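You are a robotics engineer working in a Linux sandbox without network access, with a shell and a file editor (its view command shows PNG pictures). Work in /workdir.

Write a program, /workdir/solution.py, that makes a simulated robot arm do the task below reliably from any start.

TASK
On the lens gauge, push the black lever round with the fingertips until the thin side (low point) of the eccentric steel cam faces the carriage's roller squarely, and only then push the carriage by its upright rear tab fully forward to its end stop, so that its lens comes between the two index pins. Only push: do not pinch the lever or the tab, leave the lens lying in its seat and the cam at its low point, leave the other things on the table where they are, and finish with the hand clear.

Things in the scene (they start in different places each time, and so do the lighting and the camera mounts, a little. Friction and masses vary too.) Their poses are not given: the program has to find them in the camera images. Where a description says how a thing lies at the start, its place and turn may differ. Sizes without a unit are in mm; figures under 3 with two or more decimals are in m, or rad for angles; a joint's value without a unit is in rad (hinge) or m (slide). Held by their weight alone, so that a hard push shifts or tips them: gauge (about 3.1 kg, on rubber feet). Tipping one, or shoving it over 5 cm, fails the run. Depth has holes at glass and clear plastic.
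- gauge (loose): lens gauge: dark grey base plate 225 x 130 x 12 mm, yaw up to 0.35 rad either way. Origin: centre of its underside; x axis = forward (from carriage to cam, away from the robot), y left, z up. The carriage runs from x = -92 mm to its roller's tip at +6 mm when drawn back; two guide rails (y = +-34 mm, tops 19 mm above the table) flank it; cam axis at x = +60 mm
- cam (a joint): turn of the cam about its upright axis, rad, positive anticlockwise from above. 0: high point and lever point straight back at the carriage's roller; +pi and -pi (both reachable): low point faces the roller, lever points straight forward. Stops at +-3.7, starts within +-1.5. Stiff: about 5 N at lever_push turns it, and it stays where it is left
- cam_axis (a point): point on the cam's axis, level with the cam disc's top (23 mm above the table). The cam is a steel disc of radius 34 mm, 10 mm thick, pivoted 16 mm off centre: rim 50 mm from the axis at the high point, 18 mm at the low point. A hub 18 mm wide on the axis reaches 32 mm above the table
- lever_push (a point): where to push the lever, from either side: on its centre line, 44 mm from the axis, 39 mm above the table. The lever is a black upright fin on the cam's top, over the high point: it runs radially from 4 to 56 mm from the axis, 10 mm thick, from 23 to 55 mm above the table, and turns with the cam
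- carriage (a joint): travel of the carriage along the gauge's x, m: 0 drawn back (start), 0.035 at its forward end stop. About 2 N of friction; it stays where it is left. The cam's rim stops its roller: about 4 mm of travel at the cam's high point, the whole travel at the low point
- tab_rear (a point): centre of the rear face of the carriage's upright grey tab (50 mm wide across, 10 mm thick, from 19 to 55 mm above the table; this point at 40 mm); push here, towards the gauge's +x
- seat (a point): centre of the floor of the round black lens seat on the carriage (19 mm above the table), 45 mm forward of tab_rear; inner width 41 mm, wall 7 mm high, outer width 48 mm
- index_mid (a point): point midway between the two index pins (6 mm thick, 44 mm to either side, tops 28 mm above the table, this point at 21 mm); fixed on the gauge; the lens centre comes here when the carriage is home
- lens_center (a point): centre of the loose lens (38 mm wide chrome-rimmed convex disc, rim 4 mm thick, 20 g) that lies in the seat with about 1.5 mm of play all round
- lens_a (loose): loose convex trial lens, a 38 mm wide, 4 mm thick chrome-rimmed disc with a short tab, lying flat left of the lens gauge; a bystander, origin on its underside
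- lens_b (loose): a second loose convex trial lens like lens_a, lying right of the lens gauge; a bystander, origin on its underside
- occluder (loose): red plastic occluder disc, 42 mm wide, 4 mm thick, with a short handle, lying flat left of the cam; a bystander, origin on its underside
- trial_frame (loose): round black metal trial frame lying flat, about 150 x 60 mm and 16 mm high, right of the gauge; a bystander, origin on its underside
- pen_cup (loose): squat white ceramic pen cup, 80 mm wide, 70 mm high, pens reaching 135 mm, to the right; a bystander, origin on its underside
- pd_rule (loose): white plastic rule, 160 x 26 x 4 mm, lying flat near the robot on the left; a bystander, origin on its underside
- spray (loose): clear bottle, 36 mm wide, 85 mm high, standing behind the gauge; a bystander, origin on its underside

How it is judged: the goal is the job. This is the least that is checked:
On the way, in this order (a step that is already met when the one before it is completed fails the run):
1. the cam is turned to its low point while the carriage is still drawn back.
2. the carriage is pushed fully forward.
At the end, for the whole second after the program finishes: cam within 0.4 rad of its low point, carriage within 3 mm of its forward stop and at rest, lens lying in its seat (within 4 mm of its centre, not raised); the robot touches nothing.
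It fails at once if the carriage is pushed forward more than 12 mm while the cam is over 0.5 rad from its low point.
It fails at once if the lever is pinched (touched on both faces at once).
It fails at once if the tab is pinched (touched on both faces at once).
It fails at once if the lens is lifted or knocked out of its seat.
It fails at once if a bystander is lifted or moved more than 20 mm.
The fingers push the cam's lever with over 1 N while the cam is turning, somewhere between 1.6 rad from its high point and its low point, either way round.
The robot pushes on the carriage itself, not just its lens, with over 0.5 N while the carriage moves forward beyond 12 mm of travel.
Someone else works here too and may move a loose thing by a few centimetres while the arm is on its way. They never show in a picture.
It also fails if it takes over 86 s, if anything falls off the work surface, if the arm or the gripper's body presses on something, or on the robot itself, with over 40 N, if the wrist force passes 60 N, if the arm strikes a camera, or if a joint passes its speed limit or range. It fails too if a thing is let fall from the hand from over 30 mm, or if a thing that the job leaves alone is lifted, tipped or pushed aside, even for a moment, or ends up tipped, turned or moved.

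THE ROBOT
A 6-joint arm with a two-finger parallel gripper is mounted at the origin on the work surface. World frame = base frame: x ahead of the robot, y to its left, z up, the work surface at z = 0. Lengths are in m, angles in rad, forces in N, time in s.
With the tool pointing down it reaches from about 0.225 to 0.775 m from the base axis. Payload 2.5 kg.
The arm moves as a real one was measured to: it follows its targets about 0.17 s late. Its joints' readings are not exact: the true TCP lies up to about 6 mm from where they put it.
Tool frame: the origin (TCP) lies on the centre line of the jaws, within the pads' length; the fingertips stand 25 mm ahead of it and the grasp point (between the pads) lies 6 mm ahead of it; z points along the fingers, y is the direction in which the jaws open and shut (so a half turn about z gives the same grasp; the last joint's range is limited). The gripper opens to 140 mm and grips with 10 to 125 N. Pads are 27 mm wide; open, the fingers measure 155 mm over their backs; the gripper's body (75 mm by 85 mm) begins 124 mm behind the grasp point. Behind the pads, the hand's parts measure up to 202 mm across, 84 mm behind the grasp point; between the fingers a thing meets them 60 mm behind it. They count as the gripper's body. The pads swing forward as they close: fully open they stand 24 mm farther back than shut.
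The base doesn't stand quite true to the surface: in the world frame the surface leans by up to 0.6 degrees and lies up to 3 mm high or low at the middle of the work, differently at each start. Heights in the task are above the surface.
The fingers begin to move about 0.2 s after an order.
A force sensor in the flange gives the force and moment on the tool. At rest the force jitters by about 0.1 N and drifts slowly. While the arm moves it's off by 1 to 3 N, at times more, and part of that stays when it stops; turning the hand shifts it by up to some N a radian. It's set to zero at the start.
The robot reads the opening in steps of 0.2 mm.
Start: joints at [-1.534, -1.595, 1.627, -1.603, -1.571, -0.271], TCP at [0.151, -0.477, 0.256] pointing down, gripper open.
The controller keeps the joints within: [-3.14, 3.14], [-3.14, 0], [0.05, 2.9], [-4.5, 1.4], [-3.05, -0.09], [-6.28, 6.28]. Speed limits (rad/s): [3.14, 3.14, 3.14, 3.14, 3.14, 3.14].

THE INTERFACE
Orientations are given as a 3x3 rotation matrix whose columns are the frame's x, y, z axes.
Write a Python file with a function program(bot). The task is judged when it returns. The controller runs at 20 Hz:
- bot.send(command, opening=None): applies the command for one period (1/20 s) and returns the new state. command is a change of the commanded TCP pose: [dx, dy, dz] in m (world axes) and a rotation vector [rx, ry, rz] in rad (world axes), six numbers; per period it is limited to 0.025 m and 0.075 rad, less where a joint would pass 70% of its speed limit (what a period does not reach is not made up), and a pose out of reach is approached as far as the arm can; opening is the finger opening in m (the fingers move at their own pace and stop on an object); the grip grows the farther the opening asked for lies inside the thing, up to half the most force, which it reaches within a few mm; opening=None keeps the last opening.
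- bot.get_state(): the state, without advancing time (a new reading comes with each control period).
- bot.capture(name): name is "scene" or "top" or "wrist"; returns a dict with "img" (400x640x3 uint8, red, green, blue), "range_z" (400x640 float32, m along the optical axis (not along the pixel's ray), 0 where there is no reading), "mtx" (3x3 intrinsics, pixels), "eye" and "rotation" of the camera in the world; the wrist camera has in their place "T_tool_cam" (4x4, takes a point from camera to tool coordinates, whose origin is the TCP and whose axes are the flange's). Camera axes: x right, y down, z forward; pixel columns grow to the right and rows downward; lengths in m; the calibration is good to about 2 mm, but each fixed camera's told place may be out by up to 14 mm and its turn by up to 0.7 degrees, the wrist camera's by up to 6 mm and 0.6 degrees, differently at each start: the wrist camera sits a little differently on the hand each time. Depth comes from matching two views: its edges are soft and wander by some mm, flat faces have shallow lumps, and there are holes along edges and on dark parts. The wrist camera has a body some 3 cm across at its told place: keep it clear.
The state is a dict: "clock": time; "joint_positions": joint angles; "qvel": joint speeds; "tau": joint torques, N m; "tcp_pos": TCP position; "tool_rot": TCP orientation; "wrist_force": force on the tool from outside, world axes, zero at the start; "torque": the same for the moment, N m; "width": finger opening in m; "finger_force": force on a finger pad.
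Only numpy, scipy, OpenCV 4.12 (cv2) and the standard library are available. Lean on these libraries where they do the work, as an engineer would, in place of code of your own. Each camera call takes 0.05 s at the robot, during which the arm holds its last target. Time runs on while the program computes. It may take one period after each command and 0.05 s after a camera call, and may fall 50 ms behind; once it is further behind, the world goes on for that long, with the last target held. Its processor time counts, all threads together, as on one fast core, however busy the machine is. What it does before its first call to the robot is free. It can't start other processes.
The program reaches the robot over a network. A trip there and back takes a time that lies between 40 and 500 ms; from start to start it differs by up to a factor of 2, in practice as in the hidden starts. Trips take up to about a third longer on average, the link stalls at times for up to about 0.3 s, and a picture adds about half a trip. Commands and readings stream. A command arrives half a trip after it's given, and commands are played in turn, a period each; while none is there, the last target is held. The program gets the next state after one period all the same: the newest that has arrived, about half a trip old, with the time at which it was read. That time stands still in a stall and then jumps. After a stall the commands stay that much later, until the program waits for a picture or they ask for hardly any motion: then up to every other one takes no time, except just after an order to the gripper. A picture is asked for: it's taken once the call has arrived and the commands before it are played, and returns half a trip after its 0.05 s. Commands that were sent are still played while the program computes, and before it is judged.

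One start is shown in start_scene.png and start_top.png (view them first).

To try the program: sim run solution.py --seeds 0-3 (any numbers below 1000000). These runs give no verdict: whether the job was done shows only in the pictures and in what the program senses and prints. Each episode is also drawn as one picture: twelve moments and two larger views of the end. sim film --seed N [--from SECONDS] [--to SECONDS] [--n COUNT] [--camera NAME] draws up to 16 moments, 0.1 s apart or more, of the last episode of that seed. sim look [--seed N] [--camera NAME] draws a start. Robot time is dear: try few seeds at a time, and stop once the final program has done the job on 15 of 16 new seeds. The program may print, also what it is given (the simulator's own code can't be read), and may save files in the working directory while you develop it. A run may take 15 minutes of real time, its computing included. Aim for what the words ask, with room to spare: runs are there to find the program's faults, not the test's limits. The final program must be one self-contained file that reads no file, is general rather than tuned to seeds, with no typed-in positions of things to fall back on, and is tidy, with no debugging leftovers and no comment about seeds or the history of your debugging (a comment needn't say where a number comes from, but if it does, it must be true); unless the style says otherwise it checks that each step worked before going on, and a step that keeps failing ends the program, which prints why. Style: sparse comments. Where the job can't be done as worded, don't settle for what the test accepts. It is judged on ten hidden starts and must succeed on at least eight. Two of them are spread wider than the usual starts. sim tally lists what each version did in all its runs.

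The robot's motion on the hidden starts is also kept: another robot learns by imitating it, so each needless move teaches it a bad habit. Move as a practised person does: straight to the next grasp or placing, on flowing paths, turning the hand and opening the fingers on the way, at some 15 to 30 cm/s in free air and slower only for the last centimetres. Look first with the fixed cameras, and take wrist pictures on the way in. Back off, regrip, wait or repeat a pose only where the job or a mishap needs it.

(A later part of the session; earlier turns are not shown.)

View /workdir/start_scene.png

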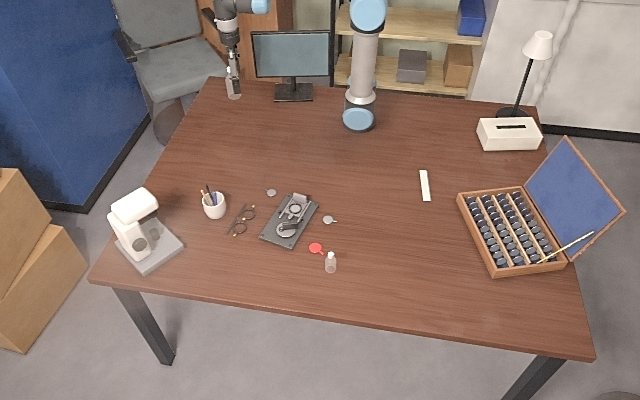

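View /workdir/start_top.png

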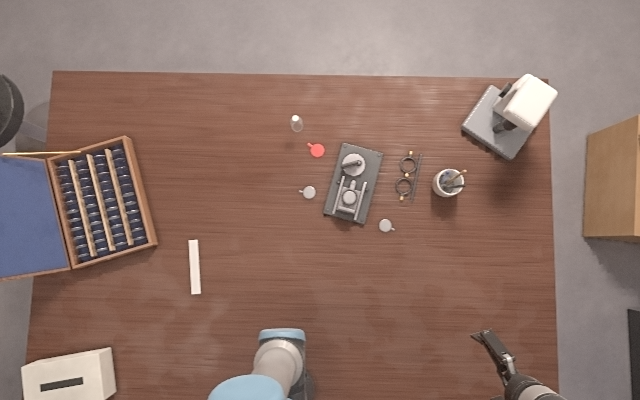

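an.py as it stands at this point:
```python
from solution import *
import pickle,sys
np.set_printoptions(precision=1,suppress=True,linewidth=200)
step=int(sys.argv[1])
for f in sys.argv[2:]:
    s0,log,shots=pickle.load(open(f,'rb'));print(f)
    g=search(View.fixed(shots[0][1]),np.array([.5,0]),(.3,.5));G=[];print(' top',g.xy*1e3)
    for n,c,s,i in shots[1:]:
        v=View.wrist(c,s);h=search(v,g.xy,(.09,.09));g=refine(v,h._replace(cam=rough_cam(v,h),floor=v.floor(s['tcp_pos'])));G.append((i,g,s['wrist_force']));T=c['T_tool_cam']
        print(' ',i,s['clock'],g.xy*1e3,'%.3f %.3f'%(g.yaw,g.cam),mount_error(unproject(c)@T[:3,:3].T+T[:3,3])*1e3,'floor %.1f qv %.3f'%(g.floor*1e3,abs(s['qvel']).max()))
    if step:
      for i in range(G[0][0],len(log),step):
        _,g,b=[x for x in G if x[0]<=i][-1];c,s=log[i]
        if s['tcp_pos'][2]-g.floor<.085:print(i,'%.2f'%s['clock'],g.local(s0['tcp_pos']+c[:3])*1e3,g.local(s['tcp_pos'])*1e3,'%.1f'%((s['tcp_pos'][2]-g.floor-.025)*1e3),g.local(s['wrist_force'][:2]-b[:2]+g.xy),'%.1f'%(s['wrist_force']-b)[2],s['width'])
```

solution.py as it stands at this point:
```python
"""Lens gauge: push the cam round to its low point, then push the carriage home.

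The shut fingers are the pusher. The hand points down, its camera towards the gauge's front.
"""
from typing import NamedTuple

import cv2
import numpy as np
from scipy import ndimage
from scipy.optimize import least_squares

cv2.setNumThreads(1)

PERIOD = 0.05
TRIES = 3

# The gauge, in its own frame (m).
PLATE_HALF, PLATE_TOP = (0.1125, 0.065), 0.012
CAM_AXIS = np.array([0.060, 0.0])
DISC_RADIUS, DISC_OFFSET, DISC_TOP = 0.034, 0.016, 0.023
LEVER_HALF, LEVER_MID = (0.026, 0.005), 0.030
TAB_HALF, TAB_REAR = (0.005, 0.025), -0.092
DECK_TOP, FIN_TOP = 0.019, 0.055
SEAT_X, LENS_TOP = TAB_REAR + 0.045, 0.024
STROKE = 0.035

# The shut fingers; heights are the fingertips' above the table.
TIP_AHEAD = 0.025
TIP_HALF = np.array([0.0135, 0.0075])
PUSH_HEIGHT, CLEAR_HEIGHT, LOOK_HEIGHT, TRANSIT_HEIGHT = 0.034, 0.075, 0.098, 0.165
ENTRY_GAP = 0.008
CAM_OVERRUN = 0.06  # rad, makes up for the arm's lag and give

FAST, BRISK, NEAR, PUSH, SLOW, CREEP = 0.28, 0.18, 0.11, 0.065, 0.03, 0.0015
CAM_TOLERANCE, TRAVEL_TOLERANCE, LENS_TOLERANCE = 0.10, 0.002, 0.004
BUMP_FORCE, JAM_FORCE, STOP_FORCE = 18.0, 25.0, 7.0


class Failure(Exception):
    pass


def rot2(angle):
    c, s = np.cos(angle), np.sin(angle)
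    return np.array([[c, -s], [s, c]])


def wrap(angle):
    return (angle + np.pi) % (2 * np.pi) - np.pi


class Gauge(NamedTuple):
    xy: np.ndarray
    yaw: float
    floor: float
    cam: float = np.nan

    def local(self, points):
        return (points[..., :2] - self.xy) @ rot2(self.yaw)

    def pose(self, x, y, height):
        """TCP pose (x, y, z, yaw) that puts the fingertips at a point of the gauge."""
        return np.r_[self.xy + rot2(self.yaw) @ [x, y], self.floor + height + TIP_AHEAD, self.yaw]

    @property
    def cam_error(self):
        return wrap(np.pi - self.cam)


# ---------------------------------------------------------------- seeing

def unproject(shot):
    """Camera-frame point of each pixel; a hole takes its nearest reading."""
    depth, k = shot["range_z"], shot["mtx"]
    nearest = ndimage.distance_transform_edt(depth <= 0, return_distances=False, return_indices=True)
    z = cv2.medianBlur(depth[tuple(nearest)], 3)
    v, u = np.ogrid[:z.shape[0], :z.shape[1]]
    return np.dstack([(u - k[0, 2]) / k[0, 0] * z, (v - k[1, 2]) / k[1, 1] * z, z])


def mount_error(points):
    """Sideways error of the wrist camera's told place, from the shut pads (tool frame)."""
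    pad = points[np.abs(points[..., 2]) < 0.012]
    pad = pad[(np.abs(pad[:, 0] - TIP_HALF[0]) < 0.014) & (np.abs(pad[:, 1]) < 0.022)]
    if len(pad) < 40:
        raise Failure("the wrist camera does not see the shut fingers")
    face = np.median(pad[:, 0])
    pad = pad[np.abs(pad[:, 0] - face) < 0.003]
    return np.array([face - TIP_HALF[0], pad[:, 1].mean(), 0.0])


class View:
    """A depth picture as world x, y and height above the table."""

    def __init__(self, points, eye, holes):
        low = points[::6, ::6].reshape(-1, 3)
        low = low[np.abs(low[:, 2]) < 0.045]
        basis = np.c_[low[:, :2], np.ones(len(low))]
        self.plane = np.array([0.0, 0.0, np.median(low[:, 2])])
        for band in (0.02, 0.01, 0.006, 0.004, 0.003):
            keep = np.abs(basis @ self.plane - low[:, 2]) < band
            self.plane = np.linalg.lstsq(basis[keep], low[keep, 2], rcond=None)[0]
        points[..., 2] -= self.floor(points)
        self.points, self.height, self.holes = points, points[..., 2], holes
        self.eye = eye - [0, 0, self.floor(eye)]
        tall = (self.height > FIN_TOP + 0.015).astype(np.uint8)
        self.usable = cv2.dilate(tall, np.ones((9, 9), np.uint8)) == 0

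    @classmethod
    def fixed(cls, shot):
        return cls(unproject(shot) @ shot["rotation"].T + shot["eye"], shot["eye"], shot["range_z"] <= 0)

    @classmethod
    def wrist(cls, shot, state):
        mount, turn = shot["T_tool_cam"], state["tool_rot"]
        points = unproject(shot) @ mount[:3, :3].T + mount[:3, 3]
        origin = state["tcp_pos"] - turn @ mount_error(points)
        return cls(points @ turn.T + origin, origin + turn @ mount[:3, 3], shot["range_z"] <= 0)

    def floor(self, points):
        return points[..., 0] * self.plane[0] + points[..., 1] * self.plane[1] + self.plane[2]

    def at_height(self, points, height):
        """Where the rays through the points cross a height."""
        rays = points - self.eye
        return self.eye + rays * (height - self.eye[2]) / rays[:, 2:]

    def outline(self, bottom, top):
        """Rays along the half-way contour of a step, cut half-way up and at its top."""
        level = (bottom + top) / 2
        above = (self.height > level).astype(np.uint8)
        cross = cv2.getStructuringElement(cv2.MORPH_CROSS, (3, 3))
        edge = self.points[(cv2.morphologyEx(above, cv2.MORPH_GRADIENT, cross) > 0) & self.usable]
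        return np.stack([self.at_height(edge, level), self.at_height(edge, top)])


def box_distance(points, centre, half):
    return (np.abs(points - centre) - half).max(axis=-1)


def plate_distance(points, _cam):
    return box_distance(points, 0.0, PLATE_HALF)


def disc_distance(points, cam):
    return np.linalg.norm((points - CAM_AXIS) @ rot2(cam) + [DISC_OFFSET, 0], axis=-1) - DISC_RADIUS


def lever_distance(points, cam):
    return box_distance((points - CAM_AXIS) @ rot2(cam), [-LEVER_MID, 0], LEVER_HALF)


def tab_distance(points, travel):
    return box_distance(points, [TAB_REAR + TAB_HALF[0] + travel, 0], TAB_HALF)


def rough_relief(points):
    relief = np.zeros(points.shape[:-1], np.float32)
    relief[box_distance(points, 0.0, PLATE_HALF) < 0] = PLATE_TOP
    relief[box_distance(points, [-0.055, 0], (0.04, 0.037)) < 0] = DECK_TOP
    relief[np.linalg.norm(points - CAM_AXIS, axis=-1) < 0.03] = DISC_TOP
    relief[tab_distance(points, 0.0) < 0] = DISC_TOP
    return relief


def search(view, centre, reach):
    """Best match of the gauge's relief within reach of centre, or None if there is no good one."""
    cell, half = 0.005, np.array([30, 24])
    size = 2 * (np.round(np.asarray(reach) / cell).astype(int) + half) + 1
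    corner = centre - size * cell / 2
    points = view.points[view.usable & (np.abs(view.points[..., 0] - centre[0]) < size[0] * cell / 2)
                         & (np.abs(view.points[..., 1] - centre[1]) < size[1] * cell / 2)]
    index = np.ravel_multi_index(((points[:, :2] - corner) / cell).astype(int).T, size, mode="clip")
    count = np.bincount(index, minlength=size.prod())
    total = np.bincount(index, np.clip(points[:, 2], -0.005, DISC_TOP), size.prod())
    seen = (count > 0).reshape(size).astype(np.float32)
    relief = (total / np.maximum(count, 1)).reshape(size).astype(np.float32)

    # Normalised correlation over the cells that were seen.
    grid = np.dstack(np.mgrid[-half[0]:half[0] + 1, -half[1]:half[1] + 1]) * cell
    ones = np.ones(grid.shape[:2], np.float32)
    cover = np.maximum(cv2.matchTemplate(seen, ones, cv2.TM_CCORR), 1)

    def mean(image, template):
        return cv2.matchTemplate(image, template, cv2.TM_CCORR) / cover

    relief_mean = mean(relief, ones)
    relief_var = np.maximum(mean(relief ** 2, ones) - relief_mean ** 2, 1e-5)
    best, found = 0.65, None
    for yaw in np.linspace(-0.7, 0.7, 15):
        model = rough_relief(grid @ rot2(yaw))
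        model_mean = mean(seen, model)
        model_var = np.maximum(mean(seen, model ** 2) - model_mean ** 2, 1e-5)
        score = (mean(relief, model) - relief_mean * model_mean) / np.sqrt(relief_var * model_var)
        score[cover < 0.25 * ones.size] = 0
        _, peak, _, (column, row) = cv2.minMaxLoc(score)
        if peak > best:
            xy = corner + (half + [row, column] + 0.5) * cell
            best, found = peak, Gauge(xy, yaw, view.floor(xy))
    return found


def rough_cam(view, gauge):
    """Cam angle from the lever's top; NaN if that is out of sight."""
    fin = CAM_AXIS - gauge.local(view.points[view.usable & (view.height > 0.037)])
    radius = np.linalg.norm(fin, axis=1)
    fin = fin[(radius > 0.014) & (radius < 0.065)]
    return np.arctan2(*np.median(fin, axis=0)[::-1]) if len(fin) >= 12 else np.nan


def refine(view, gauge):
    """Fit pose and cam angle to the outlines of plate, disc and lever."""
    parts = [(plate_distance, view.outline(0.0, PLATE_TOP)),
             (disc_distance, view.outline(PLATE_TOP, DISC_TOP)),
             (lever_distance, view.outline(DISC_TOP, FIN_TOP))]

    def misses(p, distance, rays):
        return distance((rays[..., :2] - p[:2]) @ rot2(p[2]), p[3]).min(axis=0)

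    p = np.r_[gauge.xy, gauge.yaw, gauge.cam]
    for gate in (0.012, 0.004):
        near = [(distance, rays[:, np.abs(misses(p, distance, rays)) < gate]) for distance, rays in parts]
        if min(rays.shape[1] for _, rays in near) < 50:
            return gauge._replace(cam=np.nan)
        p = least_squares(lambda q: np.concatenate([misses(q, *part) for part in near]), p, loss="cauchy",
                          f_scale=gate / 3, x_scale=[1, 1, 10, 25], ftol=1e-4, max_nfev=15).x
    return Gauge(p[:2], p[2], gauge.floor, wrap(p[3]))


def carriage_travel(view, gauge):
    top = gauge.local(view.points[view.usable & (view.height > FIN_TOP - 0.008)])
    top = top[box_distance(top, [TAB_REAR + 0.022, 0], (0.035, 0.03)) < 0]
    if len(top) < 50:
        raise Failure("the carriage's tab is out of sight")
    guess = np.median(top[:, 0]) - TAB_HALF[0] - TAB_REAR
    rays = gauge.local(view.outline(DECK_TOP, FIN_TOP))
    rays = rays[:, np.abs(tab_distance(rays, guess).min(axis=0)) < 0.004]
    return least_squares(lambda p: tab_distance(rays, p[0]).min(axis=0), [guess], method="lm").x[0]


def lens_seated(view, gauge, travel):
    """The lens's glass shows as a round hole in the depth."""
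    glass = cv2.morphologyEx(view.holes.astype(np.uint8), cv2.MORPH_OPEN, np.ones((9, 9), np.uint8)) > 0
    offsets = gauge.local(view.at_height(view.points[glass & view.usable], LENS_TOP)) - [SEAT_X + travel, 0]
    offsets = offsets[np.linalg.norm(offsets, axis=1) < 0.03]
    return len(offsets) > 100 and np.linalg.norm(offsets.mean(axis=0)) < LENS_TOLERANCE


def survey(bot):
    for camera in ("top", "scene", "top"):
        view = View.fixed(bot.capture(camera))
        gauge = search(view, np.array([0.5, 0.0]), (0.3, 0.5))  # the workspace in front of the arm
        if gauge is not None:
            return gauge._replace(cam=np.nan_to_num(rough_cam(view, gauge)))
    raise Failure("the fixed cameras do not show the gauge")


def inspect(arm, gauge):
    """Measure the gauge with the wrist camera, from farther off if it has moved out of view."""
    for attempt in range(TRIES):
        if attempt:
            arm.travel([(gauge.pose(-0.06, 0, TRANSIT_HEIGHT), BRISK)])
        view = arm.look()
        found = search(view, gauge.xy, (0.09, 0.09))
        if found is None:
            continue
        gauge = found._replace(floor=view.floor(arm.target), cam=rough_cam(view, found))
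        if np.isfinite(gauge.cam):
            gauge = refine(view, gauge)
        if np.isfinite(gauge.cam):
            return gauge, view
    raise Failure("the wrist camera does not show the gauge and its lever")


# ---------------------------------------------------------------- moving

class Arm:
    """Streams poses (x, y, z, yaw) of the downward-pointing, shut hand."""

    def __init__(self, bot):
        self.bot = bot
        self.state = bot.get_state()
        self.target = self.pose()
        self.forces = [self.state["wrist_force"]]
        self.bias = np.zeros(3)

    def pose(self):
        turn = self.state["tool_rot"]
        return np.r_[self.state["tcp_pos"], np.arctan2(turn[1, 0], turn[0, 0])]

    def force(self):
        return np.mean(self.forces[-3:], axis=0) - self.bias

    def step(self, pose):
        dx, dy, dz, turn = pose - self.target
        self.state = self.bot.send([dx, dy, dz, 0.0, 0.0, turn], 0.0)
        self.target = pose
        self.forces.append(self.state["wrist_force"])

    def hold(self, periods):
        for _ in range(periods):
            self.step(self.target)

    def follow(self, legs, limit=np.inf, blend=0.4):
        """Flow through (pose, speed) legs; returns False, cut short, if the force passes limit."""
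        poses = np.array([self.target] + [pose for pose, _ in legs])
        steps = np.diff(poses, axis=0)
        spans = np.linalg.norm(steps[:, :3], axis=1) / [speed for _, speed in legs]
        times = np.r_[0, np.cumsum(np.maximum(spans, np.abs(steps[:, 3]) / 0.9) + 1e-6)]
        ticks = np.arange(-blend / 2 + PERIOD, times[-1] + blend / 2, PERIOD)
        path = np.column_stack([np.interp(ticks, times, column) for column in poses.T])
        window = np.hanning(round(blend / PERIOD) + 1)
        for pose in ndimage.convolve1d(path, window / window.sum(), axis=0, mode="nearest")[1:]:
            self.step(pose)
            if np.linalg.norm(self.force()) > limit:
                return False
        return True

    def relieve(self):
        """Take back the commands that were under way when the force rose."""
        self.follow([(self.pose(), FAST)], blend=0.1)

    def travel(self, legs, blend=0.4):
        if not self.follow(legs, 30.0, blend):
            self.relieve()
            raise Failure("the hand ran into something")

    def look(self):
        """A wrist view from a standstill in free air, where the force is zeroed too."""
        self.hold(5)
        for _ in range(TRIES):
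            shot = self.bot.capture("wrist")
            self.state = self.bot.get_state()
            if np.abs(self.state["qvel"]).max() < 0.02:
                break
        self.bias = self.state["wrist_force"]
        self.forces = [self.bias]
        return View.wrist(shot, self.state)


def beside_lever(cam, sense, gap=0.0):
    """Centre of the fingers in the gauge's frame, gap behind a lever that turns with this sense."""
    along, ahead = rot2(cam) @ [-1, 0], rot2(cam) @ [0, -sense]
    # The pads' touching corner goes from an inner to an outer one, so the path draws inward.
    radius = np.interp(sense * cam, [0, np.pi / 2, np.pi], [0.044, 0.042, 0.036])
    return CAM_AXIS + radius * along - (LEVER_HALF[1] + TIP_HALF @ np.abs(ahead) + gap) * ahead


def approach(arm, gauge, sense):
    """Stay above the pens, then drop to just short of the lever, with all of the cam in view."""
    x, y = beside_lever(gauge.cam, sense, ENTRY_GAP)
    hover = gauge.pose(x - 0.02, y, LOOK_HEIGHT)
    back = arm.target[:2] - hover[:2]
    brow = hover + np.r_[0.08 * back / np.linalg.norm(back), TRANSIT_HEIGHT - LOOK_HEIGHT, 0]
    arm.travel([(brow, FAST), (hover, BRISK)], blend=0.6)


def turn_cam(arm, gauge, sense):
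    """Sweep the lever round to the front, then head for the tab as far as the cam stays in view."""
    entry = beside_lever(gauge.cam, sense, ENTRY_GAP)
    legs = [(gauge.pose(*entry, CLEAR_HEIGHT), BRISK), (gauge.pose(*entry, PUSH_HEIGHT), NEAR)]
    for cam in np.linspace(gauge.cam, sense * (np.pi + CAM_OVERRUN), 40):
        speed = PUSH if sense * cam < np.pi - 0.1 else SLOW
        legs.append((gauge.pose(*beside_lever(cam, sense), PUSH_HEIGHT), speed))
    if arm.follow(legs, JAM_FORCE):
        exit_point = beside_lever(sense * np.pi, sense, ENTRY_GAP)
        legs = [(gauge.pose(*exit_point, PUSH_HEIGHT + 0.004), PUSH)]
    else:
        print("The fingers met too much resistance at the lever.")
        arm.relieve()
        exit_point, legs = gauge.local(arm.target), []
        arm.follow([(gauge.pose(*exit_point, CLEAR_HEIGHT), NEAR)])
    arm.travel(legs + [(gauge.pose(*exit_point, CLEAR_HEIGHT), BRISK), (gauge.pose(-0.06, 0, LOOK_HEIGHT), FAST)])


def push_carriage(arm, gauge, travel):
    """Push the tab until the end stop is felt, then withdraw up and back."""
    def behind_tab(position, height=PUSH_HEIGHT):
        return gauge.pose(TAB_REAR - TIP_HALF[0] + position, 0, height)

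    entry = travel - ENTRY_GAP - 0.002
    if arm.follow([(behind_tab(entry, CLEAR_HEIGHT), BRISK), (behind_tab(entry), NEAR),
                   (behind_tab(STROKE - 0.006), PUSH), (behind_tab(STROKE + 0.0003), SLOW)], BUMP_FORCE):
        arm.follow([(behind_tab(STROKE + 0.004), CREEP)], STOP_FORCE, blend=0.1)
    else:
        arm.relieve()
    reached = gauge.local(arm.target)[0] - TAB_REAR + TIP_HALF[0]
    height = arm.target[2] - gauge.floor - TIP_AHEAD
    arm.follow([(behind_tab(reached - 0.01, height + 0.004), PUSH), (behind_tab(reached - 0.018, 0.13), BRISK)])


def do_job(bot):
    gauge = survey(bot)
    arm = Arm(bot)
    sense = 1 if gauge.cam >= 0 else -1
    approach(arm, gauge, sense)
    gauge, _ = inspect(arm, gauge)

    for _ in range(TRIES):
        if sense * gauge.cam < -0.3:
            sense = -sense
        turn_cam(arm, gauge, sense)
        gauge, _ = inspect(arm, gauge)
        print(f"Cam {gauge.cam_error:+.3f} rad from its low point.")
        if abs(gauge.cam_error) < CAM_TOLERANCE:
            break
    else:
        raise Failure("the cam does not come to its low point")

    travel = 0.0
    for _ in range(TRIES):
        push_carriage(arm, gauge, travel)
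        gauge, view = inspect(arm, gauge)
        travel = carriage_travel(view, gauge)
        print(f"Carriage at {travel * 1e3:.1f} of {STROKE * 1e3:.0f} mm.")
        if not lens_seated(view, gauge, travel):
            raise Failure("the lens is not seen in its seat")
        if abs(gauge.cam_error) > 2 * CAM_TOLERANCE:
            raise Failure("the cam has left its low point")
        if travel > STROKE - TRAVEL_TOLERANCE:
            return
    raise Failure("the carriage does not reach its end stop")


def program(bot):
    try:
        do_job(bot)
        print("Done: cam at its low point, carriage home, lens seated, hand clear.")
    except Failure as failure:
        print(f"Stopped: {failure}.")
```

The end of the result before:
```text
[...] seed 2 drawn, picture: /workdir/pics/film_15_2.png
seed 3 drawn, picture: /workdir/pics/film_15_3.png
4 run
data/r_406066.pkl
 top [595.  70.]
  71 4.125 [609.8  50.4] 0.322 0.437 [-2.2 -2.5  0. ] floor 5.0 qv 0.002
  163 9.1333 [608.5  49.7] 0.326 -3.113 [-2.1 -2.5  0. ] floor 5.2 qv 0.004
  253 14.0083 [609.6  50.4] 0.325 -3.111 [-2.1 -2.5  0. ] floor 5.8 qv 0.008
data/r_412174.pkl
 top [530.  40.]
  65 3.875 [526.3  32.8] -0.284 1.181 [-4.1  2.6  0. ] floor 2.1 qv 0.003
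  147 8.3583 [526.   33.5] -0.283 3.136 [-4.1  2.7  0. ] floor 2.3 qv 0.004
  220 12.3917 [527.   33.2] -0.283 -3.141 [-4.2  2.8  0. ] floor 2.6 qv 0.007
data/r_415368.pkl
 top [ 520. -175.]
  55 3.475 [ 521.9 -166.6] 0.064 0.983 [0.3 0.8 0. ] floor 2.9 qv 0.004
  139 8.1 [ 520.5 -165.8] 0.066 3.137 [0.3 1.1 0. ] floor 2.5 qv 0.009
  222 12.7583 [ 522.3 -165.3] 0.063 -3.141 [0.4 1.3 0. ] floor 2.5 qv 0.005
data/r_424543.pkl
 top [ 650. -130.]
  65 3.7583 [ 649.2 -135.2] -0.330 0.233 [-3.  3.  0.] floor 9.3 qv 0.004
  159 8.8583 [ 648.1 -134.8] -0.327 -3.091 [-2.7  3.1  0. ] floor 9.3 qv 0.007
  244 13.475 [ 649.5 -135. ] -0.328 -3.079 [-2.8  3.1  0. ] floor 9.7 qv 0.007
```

```bash
cd /workdir; python3 an.py 2 data/r_415368.pkl | tail -30; python3 an.py 3 data/r_406066.pkl | tail -22; python3 - <<'E'
import pickle,glob,cv2,numpy as np
r=[]
for f in sorted(glob.glob('data/r_*')):
    c=pickle.load(open(f,'rb'))[2][-1][1]
    z=c['range_z'];h=cv2.applyColorMap(np.clip((z-.26)/.1*255,0,255).astype('u1'),cv2.COLORMAP_TURBO)
    r.append(np.vstack([cv2.resize(a[:215,240:365],None,fx=3.5,fy=3.5,interpolation=cv2.INTER_CUBIC) for a in (c['img'][...,::-1],h)]))
cv2.imwrite('v.png',np.hstack(r))
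E
```

View /workdir/v.png

```text
121 6.85 [ 58.2 -15.5] [ 96.3 -15.5] 37.5 [-0.4  0.3] -1.5 -0.0
123 6.97 [ 30.9 -11.9] [ 95.8 -18.5] 46.8 [0.6 0.6] -1.3 -0.0
159 9.25 [-103.4    0. ] [-113.7   -0.2] 59.1 [-1.   0.2] 0.9 -0.0
161 9.35 [-96.9   0. ] [-114.5   -0.1] 48.9 [-1.2  0.1] 0.4 -0.0
163 9.46 [-90.4   0. ] [-113.3   -0. ] 40.5 [-1.1 -0.1] 0.3 -0.0
165 9.56 [-83.9   0. ] [-109.9    0. ] 36.4 [-0.9 -0.6] 0.8 -0.0
167 9.62 [-78.2   0. ] [-106.5    0. ] 35.2 [-1.   0.2] 0.4 -0.0
169 9.73 [-74.1   0. ] [-100.2   -0.1] 34.4 [-3.1 -0.1] 2.7 -0.0
171 9.83 [-71.5   0. ] [-93.8  -0.1] 34.2 [-3.3 -0.1] 2.5 -0.0
173 9.93 [-70.4   0. ] [-88.   -0.1] 34.1 [-2.7 -0.2] 2.8 -0.0
175 10.03 [-70.2   0. ] [-82.   -0.2] 34.1 [-3.   0.3] 2.2 -0.0
177 10.15 [-70.   0.] [-76.1  -0.2] 34.1 [-2.9 -0.4] 2.3 0.0
179 10.23 [-69.9   0. ] [-73.5  -0.2] 34.1 [-2.8 -1.1] 2.2 0.0
181 10.32 [-69.7   0. ] [-71.8  -0.2] 34.1 [-3.  -0.8] 2.1 0.0
183 10.43 [-69.6   0. ] [-70.7  -0.2] 34.1 [-3.3 -0.7] 2.1 0.0
185 10.54 [-69.4   0. ] [-70.3  -0.2] 34.1 [-3.1 -0.3] 2.6 0.0
187 10.64 [-69.3   0. ] [-70.1  -0.2] 34.1 [-3.4 -0.5] 2.1 0.0
189 10.75 [-69.1   0. ] [-69.9  -0.2] 34.1 [-3.  -0.5] 2.0 0.0
191 10.82 [-69.   0.] [-69.8  -0.2] 34.1 [-3.2 -0.5] 2.3 0.0
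193 10.93 [-68.8   0. ] [-69.7  -0.2] 34.1 [-4.5 -0.2] 3.4 0.0
195 11.04 [-68.7   0. ] [-69.7  -0.2] 34.1 [-5.9 -0.1] 4.4 0.0
197 11.08 [-68.7   0. ] [-69.6  -0.2] 34.1 [-6.2  0.2] 4.6 0.0
199 11.22 [-70.3   0. ] [-69.6  -0.2] 34.0 [-8.4  0.3] 6.0 0.0
201 11.32 [-74.4   0. ] [-69.5  -0.2] 34.0 [-9.9  0.5] 7.1 0.0
203 11.45 [-78.4   0. ] [-69.5  -0.2] 34.0 [-10.6   1. ] 7.8 0.0
205 11.55 [-80.7   0. ] [-69.7  -0.2] 34.2 [-3.2 -1.2] -0.5 0.0
207 11.64 [-82.3   0. ] [-71.1   0. ] 35.2 [-0.2 -0. ] -0.4 0.0
209 11.76 [-83.8   0. ] [-75.2   0.1] 40.1 [-0.2  0.1] -1.3 0.0
211 11.86 [-85.3   0. ] [-78.3   0.1] 50.2 [-0.2  0.3] -1.8 0.0
213 11.90 [-86.3   0. ] [-79.2  -0. ] 55.9 [0.1 0.2] -0.4 0.0
146 8.00 [ 44.6 -13.7] [ 95.4 -18.9] 49.7 [0.8 0.5] -0.5 -0.0
182 10.20 [-106.6   -0. ] [-114.2   -0.1] 56.4 [-0.2  0.1] 1.0 -0.0
185 10.36 [-96.9  -0. ] [-113.9    0. ] 42.3 [-0.4 -0.2] 0.4 -0.0
188 10.50 [-87.1  -0. ] [-108.8    0. ] 36.0 [-0.4  0. ] 0.1 -0.0
191 10.66 [-78.2  -0. ] [-99.6  -0.1] 34.4 [-3.3  0.1] 2.6 -0.0
194 10.81 [-72.6  -0. ] [-90.1  -0.1] 34.1 [-3.2  0.3] 2.3 0.0
197 10.96 [-70.4  -0. ] [-81.1  -0.2] 34.1 [-2.6 -0.2] 3.0 0.0
200 11.11 [-70.1  -0. ] [-74.7  -0.2] 34.1 [-2.7 -0.6] 2.1 0.0
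203 11.26 [-69.9  -0. ] [-71.5  -0.2] 34.0 [-2.5 -1. ] 2.2 0.0
206 11.41 [-69.7  -0. ] [-70.5  -0.2] 34.0 [-2.6 -1.2] 1.5 0.0
209 11.52 [-69.5  -0. ] [-70.2  -0.2] 34.0 [-2.7 -1.3] 1.9 0.0
212 11.70 [-69.2  -0. ] [-69.9  -0.2] 34.0 [-2.9 -1.3] 1.7 0.0
215 11.85 [-69.  -0.] [-69.7  -0.2] 34.0 [-2.8 -1.3] 1.8 0.0
218 12.01 [-68.8  -0. ] [-69.5  -0.2] 34.0 [-2.7 -1.5] 1.7 0.0
221 12.15 [-68.6  -0. ] [-69.2  -0.2] 34.0 [-2.8 -1.2] 1.4 0.0
224 12.29 [-68.3  -0. ] [-69.1  -0.2] 34.0 [-4.  -1.1] 2.9 0.0
227 12.46 [-68.1  -0. ] [-69.   -0.2] 34.0 [-6.6 -0.9] 4.5 0.0
230 12.57 [-69.8  -0. ] [-69.   -0.2] 34.0 [-8.  -0.6] 5.9 0.0
233 12.76 [-76.1  -0. ] [-68.9  -0.2] 34.0 [-9.5 -0.2] 6.7 0.0
236 12.91 [-80.2   0. ] [-69.6  -0. ] 34.6 [ 0.1 -0.1] -0.1 0.0
239 13.05 [-82.5   0. ] [-74.    0.1] 39.0 [-0.4  0.4] -0.5 0.0
242 13.19 [-84.8   0. ] [-78.4   0. ] 53.5 [-0.5  0.5] -0.6 0.0
```

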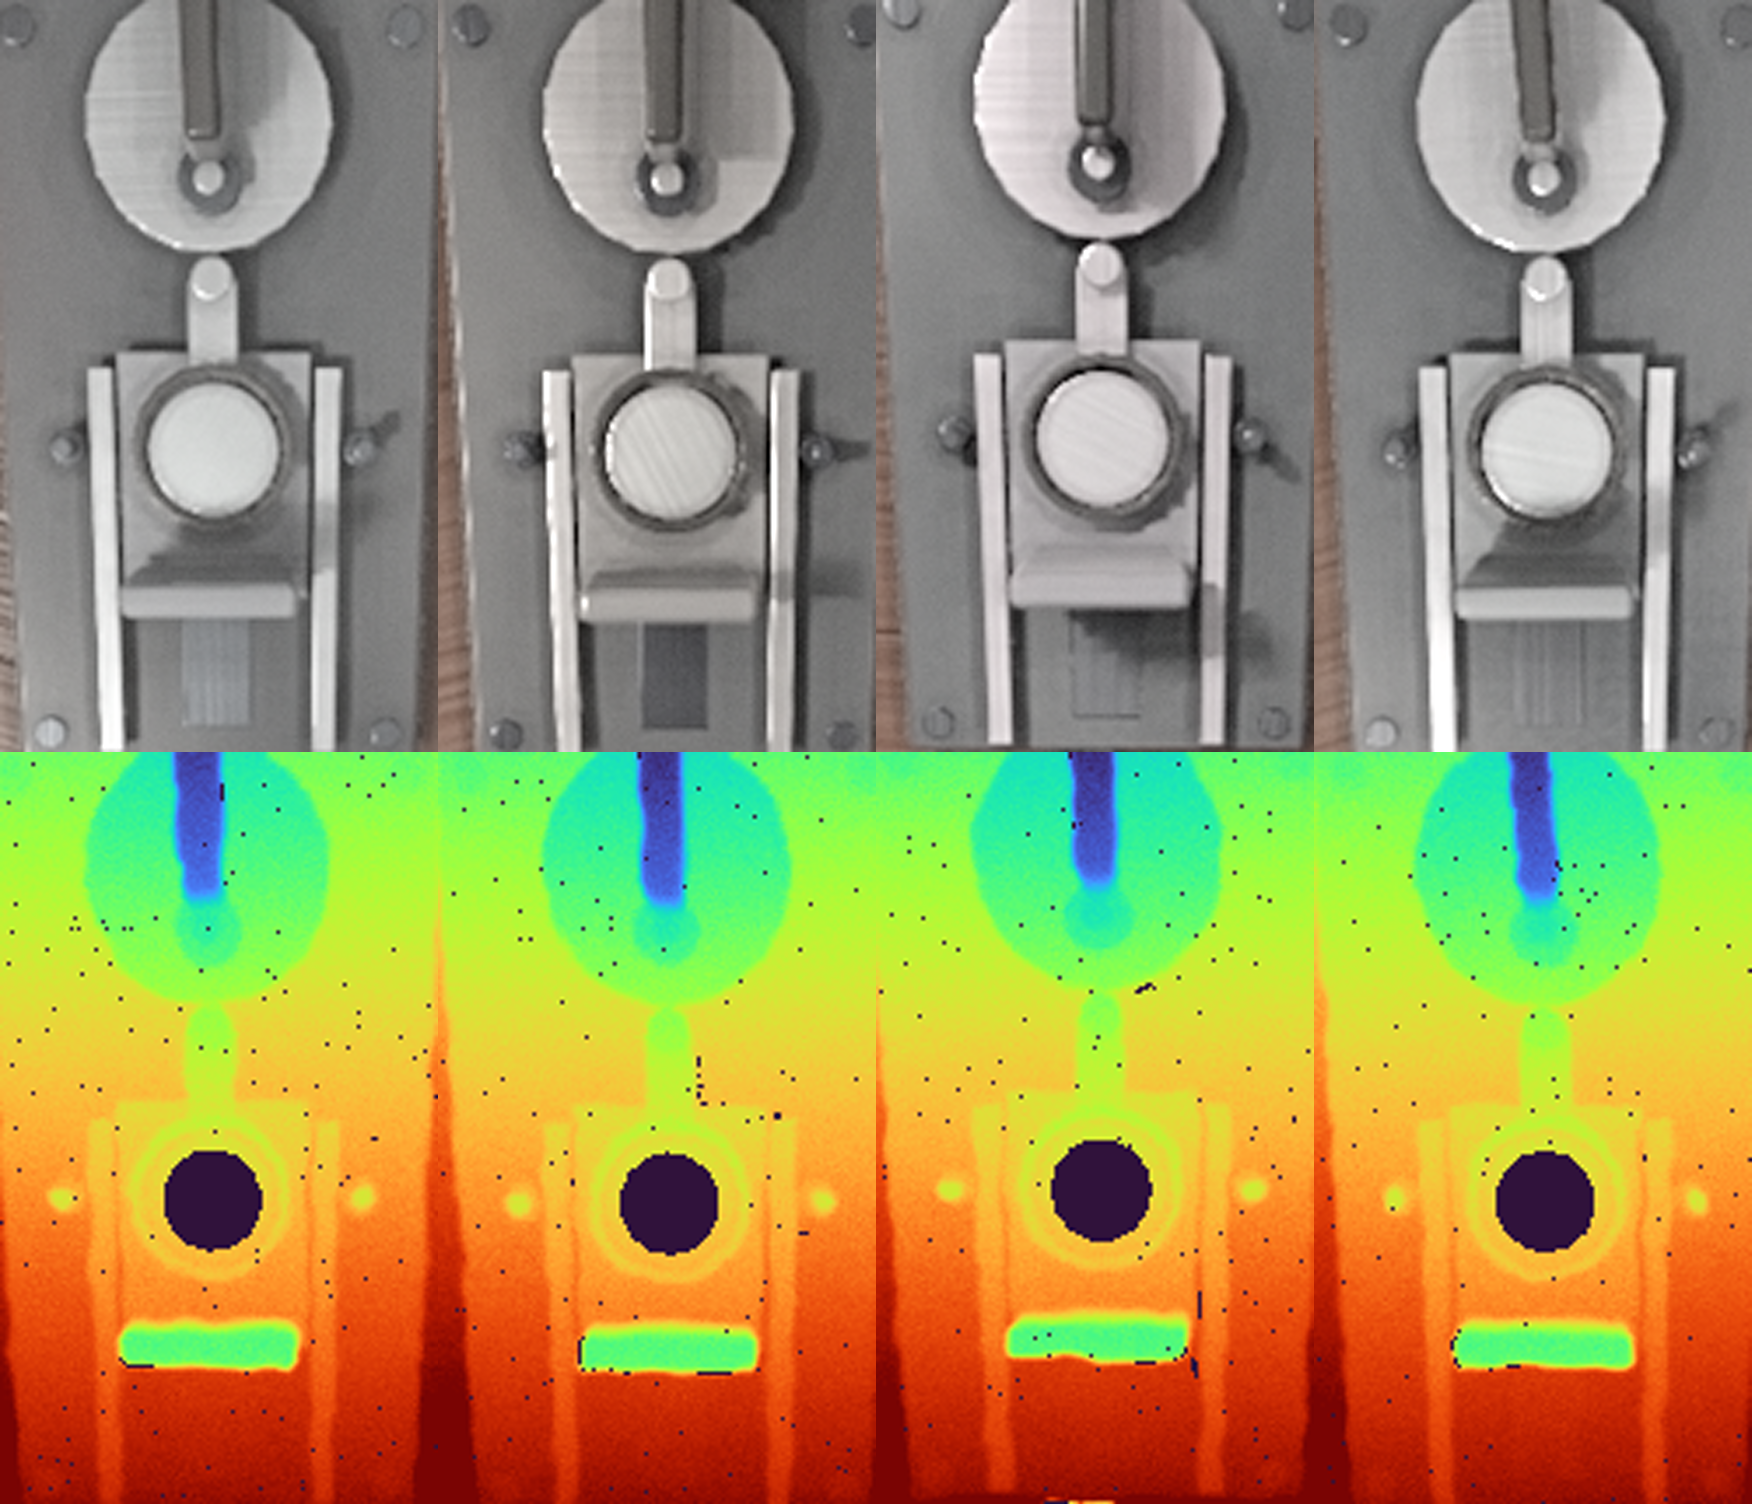

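```bash
cd /workdir; python3 - <<'E'
s=open('solution.py').read()
def r(a,b):
    global s
    assert s.count(a)==1,a
    s=s.replace(a,b)
r("CAM_OVERRUN = 0.06","CAM_OVERRUN = 0.055")
r("CAM_TOLERANCE, TRAVEL_TOLERANCE, LENS_TOLERANCE = 0.10, 0.002, 0.004\n","CAM_TOLERANCE, LENS_TOLERANCE = 0.10, 0.004\nHOME_IF_FELT, HOME_BY_SIGHT = STROKE - 0.003, STROKE - 0.001\n")
r("STROKE + 0.0003","STROKE + 0.001")
r('''then withdraw up and back."""''','''then withdraw; returns whether it was felt."""''')
r("""        arm.follow([(behind_tab(STROKE + 0.004), CREEP)], STOP_FORCE, blend=0.1)
    else:
""","""        felt = not arm.follow([(behind_tab(STROKE + 0.005), CREEP)], STOP_FORCE, blend=0.1)
    else:
        felt = True
""")
r("0.13), BRISK)])\n","0.13), BRISK)])\n    return felt\n")
r("        push_carriage(arm, gauge, travel)","        felt = push_carriage(arm, gauge, travel)")
r("travel > STROKE - TRAVEL_TOLERANCE","travel > (HOME_IF_FELT if felt else HOME_BY_SIGHT)")
open('solution.py','w').write(s)
E
cat > inj.txt <<'E'

_survey,_turn,_push=survey,turn_cam,push_carriage
def survey(bot):
    g=_survey(bot);return g._replace(xy=g.xy+OFF[:2],yaw=g.yaw+OFF[2])
def turn_cam(a,g,s):
    global CAM_OVERRUN,turn_cam
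    k=CAM_OVERRUN;CAM_OVERRUN+=OFF[3];_turn(a,g,s);CAM_OVERRUN=k;turn_cam=_turn
def push_carriage(a,g,t):
    global push_carriage
    push_carriage=_push;return _push(a,g._replace(xy=g.xy-[OFF[4],0]),t)
E
rm data/r_*; i=8; for o in "(.05,.01,.15,0,.01)" "(-.035,-.04,-.2,.25,0)" "(.02,.045,0,-.15,0)"; do (cat solution.py; echo "OFF=$o"; cat inj.txt wrap.txt) > dbg.py; sim run dbg.py --seeds $i; i=$((i+1)); done; python3 an.py 0 data/r_*
```

```text
seed 8: ran (19.43 s, 0.33 s of it while the program computed)
  peaks (forces smoothed over 0.04 s; joint_speed as a share of its limit): {'wrist_N': 23.24, 'joint_speed': 0.22}
  printed:
    Cam -0.007 rad from its low point.
    Carriage at 28.5 of 35 mm.
    Carriage at 34.7 of 35 mm.
    Done: cam at its low point, carriage home, lens seated, hand clear.
    data/r_435560.pkl
seed 8 drawn, picture: /workdir/pics/film_16_8.png
1 run
seed 9: ran (20.31 s, 0.28 s of it while the program computed)
  peaks (forces smoothed over 0.04 s; joint_speed as a share of its limit): {'wrist_N': 12.71, 'joint_speed': 0.26}
  printed:
    Cam +0.219 rad from its low point.
    Cam -0.005 rad from its low point.
    Carriage at 34.7 of 35 mm.
    Done: cam at its low point, carriage home, lens seated, hand clear.
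    data/r_424704.pkl
seed 9 drawn, picture: /workdir/pics/film_17_9.png
1 run
seed 10: ran (13.7 s, 0.29 s of it while the program computed)
  peaks (forces smoothed over 0.04 s; joint_speed as a share of its limit): {'wrist_N': 19.09, 'joint_speed': 0.22}
  printed:
    Cam +0.085 rad from its low point.
    Carriage at 34.8 of 35 mm.
    Done: cam at its low point, carriage home, lens seated, hand clear.
    data/r_446872.pkl
seed 10 drawn, picture: /workdir/pics/film_18_10.png
1 run
data/r_424704.pkl
 top [ 640. -100.]
  61 3.8083 [ 629.3 -109.6] 0.200 -0.385 [1.2 4.2 0. ] floor 6.0 qv 0.002
  163 9.4417 [ 628.7 -109.2] 0.202 2.922 [1.2 4.2 0. ] floor 6.2 qv 0.005
  233 13.425 [ 627.3 -109. ] 0.202 -3.137 [1.2 4.2 0. ] floor 6.2 qv 0.010
  330 18.7917 [ 630.9 -108.7] 0.203 -3.140 [1.2 4.1 0. ] floor 6.9 qv 0.005
data/r_435560.pkl
 top [525.  85.]
  71 4.1417 [528.6  91.2] 0.207 1.358 [-1.1  0.3  0. ] floor 4.1 qv 0.010
  151 8.475 [527.1  91. ] 0.204 -3.134 [-1.   0.1  0. ] floor 4.8 qv 0.006
  268 14.6917 [528.4  91.3] 0.203 -3.125 [-1.   0.4  0. ] floor 5.3 qv 0.004
  325 17.9833 [528.4  91. ] 0.205 -3.134 [-1.  0.  0.] floor 5.1 qv 0.003
data/r_446872.pkl
 top [550. -65.]
  64 3.7417 [557.6 -70.6] -0.240 1.030 [-3.3 -2.4  0. ] floor 2.1 qv 0.005
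  145 8.15 [554.1 -70.2] -0.235 3.052 [-3.  -2.5  0. ] floor 2.7 qv 0.021
  145 8.4083 [556.6 -71. ] -0.235 3.056 [-3.3 -2.5  0. ] floor 2.7 qv 0.003
  213 12.2417 [557.4 -70.5] -0.236 3.048 [-3.2 -2.4  0. ] floor 3.9 qv 0.015
```

```bash
cd /workdir; python3 - <<'E'
s=open('solution.py').read()
def r(a,b):
    global s
    assert s.count(a)==1,a
    s=s.replace(a,b)
r("STROKE + 0.001","STROKE + 0.0004")
r("BUMP_FORCE, JAM_FORCE, STOP_FORCE = 18.0, 25.0, 7.0","STOP_FORCE, BUMP_FORCE, JAM_FORCE, CRASH_FORCE = 7.0, 18.0, 25.0, 30.0")
r("""        if not self.follow(legs, 30.0, blend):
""",'''        """Move through free air, easing the last centimetre so that the arm settles soon."""
        goal, speed = legs[-1]
        back = (legs[-2][0] if len(legs) > 1 else self.target) - goal
        almost = goal + back * 0.01 / max(np.linalg.norm(back[:3]), 0.01)
        if not self.follow(legs[:-1] + [(almost, speed), (goal, PUSH)], CRASH_FORCE, blend):
''')
r("""        arm.follow([(gauge.pose(*exit_point, CLEAR_HEIGHT), NEAR)])
""","""        arm.follow([(gauge.pose(*exit_point, CLEAR_HEIGHT), PUSH)])
""")
open('solution.py','w').write(s)
E
sim run solution.py --seeds 100-107 | grep -v -e drawn -e printed
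```

```text
seed 100: ran (13.82 s, 0.22 s of it while the program computed)
  peaks (forces smoothed over 0.04 s; joint_speed as a share of its limit): {'wrist_N': 13.81, 'joint_speed': 0.21}
    Cam +0.005 rad from its low point.
    Carriage at 34.4 of 35 mm.
    Done: cam at its low point, carriage home, lens seated, hand clear.
seed 101: ran (15.09 s, 0.24 s of it while the program computed)
  peaks (forces smoothed over 0.04 s; joint_speed as a share of its limit): {'wrist_N': 15.89, 'joint_speed': 0.23}
    Cam -0.026 rad from its low point.
    Carriage at 34.6 of 35 mm.
    Done: cam at its low point, carriage home, lens seated, hand clear.
seed 102: ran (16.06 s, 0.23 s of it while the program computed)
  peaks (forces smoothed over 0.04 s; joint_speed as a share of its limit): {'wrist_N': 13.43, 'joint_speed': 0.26}
    Cam -0.017 rad from its low point.
    Carriage at 34.7 of 35 mm.
    Done: cam at its low point, carriage home, lens seated, hand clear.
seed 103: ran (15.82 s, 0.22 s of it while the program computed)
  peaks (forces smoothed over 0.04 s; joint_speed as a share of its limit): {'wrist_N': 11.78, 'joint_speed': 0.27}
    Cam +0.004 rad from its low point.
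    Carriage at 34.5 of 35 mm.
    Done: cam at its low point, carriage home, lens seated, hand clear.
seed 104: ran (14.58 s, 0.23 s of it while the program computed)
  peaks (forces smoothed over 0.04 s; joint_speed as a share of its limit): {'wrist_N': 12.85, 'joint_speed': 0.23}
    Cam -0.098 rad from its low point.
    Carriage at 34.8 of 35 mm.
    Done: cam at its low point, carriage home, lens seated, hand clear.
seed 105: ran (15.31 s, 0.2 s of it while the program computed)
  peaks (forces smoothed over 0.04 s; joint_speed as a share of its limit): {'wrist_N': 21.92, 'joint_speed': 0.24}
    Cam -0.054 rad from its low point.
    Carriage at 34.6 of 35 mm.
    Done: cam at its low point, carriage home, lens seated, hand clear.
seed 106: ran (15.05 s, 0.21 s of it while the program computed)
  peaks (forces smoothed over 0.04 s; joint_speed as a share of its limit): {'wrist_N': 14.76, 'joint_speed': 0.26}
    Cam -0.015 rad from its low point.
    Carriage at 34.4 of 35 mm.
    Done: cam at its low point, carriage home, lens seated, hand clear.
seed 107: ran (14.32 s, 0.22 s of it while the program computed)
  peaks (forces smoothed over 0.04 s; joint_speed as a share of its limit): {'wrist_N': 15.08, 'joint_speed': 0.27}
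    Cam -0.010 rad from its low point.
    Carriage at 34.6 of 35 mm.
    Done: cam at its low point, carriage home, lens seated, hand clear.
8 run
```

```bash
cd /workdir; sim run solution.py --seeds 108-115 | grep -v -e drawn -e printed; sim tally; python3 - <<'E'
import cv2,glob,numpy as np
t=[]
for s in range(100,116):
    im=cv2.imread(glob.glob(f'pics/film_*_{s}.png')[0])[675:975,90:490].copy();cv2.putText(im,str(s),(5,290),0,.8,(0,255,255),2);t.append(im)
cv2.imwrite('v.png',np.vstack([np.hstack(t[i:i+4]) for i in range(0,16,4)]))
E
```

View /workdir/v.png

```text
seed 108: ran (14.48 s, 0.23 s of it while the program computed)
  peaks (forces smoothed over 0.04 s; joint_speed as a share of its limit): {'wrist_N': 17.72, 'joint_speed': 0.27}
    Cam -0.027 rad from its low point.
    Carriage at 34.8 of 35 mm.
    Done: cam at its low point, carriage home, lens seated, hand clear.
seed 109: ran (14.39 s, 0.22 s of it while the program computed)
  peaks (forces smoothed over 0.04 s; joint_speed as a share of its limit): {'wrist_N': 14.22, 'joint_speed': 0.25}
    Cam +0.018 rad from its low point.
    Carriage at 33.9 of 35 mm.
    Done: cam at its low point, carriage home, lens seated, hand clear.
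seed 110: ran (14.25 s, 0.23 s of it while the program computed)
  peaks (forces smoothed over 0.04 s; joint_speed as a share of its limit): {'wrist_N': 24.93, 'joint_speed': 0.23}
    Cam -0.038 rad from its low point.
    Carriage at 34.1 of 35 mm.
    Done: cam at its low point, carriage home, lens seated, hand clear.
seed 111: ran (13.41 s, 0.23 s of it while the program computed)
  peaks (forces smoothed over 0.04 s; joint_speed as a share of its limit): {'wrist_N': 15.6, 'joint_speed': 0.19}
    Cam -0.055 rad from its low point.
    Carriage at 34.5 of 35 mm.
    Done: cam at its low point, carriage home, lens seated, hand clear.
seed 112: ran (14.9 s, 0.23 s of it while the program computed)
  peaks (forces smoothed over 0.04 s; joint_speed as a share of its limit): {'wrist_N': 11.33, 'joint_speed': 0.23}
    Cam -0.055 rad from its low point.
    Carriage at 34.4 of 35 mm.
    Done: cam at its low point, carriage home, lens seated, hand clear.
seed 113: ran (13.47 s, 0.2 s of it while the program computed)
  peaks (forces smoothed over 0.04 s; joint_speed as a share of its limit): {'wrist_N': 15.81, 'joint_speed': 0.21}
    Cam -0.017 rad from its low point.
    Carriage at 34.5 of 35 mm.
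    Done: cam at its low point, carriage home, lens seated, hand clear.
seed 114: ran (13.44 s, 0.23 s of it while the program computed)
  peaks (forces smoothed over 0.04 s; joint_speed as a share of its limit): {'wrist_N': 20.19, 'joint_speed': 0.2}
    Cam -0.037 rad from its low point.
    Carriage at 34.4 of 35 mm.
    Done: cam at its low point, carriage home, lens seated, hand clear.
seed 115: ran (14.77 s, 0.23 s of it while the program computed)
  peaks (forces smoothed over 0.04 s; joint_speed as a share of its limit): {'wrist_N': 19.18, 'joint_speed': 0.25}
    Cam -0.073 rad from its low point.
    Carriage at 35.0 of 35 mm.
    Done: cam at its low point, carriage home, lens seated, hand clear.
8 run
version 1, probe0.py: 4 runs, on seeds 0-3; peak wrist force 0 N, highest fall 0 mm, largest shift of a thing to be left alone 0 mm
version 2, probe1.py: 4 runs, on seeds 3-6; peak wrist force 1 N, highest fall 0 mm, largest shift of a thing to be left alone 0 mm
version 3, dbg.py: 3 runs, on seeds 5-7; peak wrist force 29 N, highest fall 0 mm, largest shift of a thing to be left alone 0 mm
version 4, dbg.py: 4 runs, on seeds 0-3; peak wrist force 13 N, highest fall 0 mm, largest shift of a thing to be left alone 0 mm
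version 5, dbg.py: 1 runs, on seeds 8; peak wrist force 23 N, highest fall 0 mm, largest shift of a thing to be left alone 0 mm
version 6, dbg.py: 1 runs, on seeds 9; peak wrist force 13 N, highest fall 0 mm, largest shift of a thing to be left alone 0 mm
version 7, dbg.py: 1 runs, on seeds 10; peak wrist force 19 N, highest fall 0 mm, largest shift of a thing to be left alone 0 mm
version 8, solution.py as it stands: 16 runs, on seeds 100-115; peak wrist force 25 N, highest fall 0 mm, largest shift of a thing to be left alone 0 mm
```

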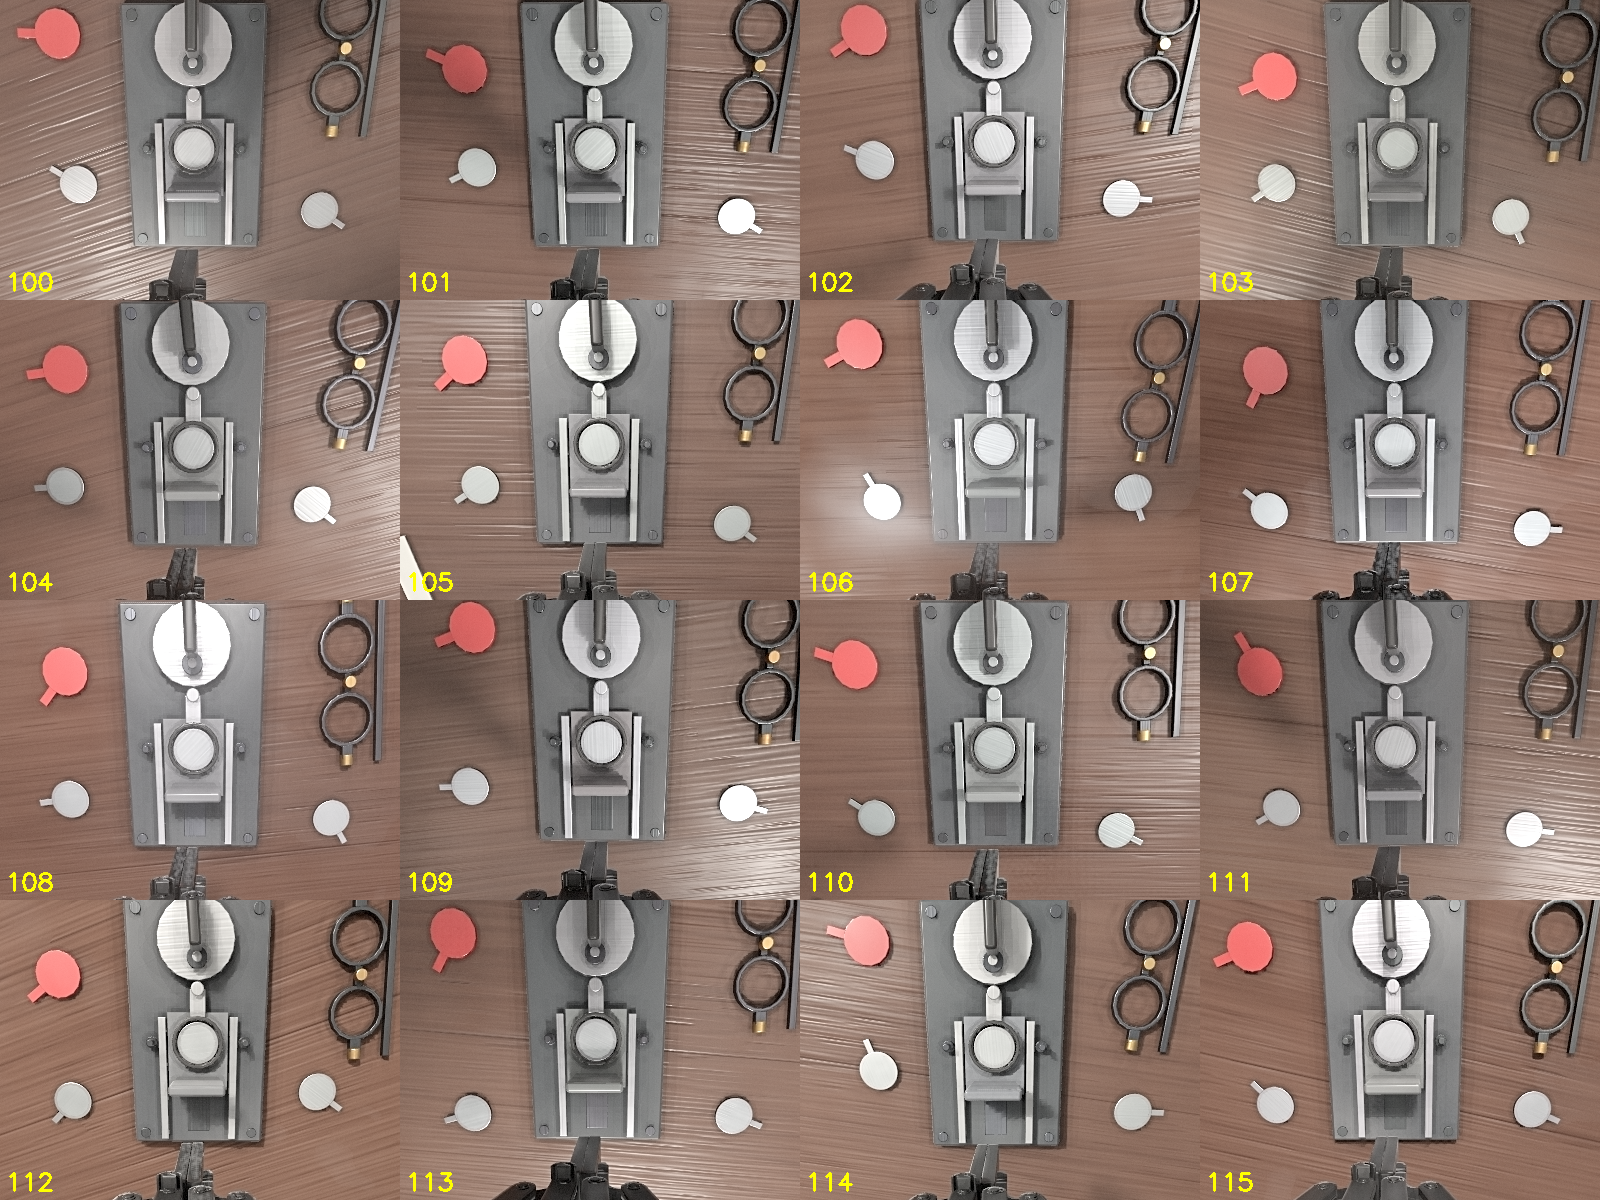

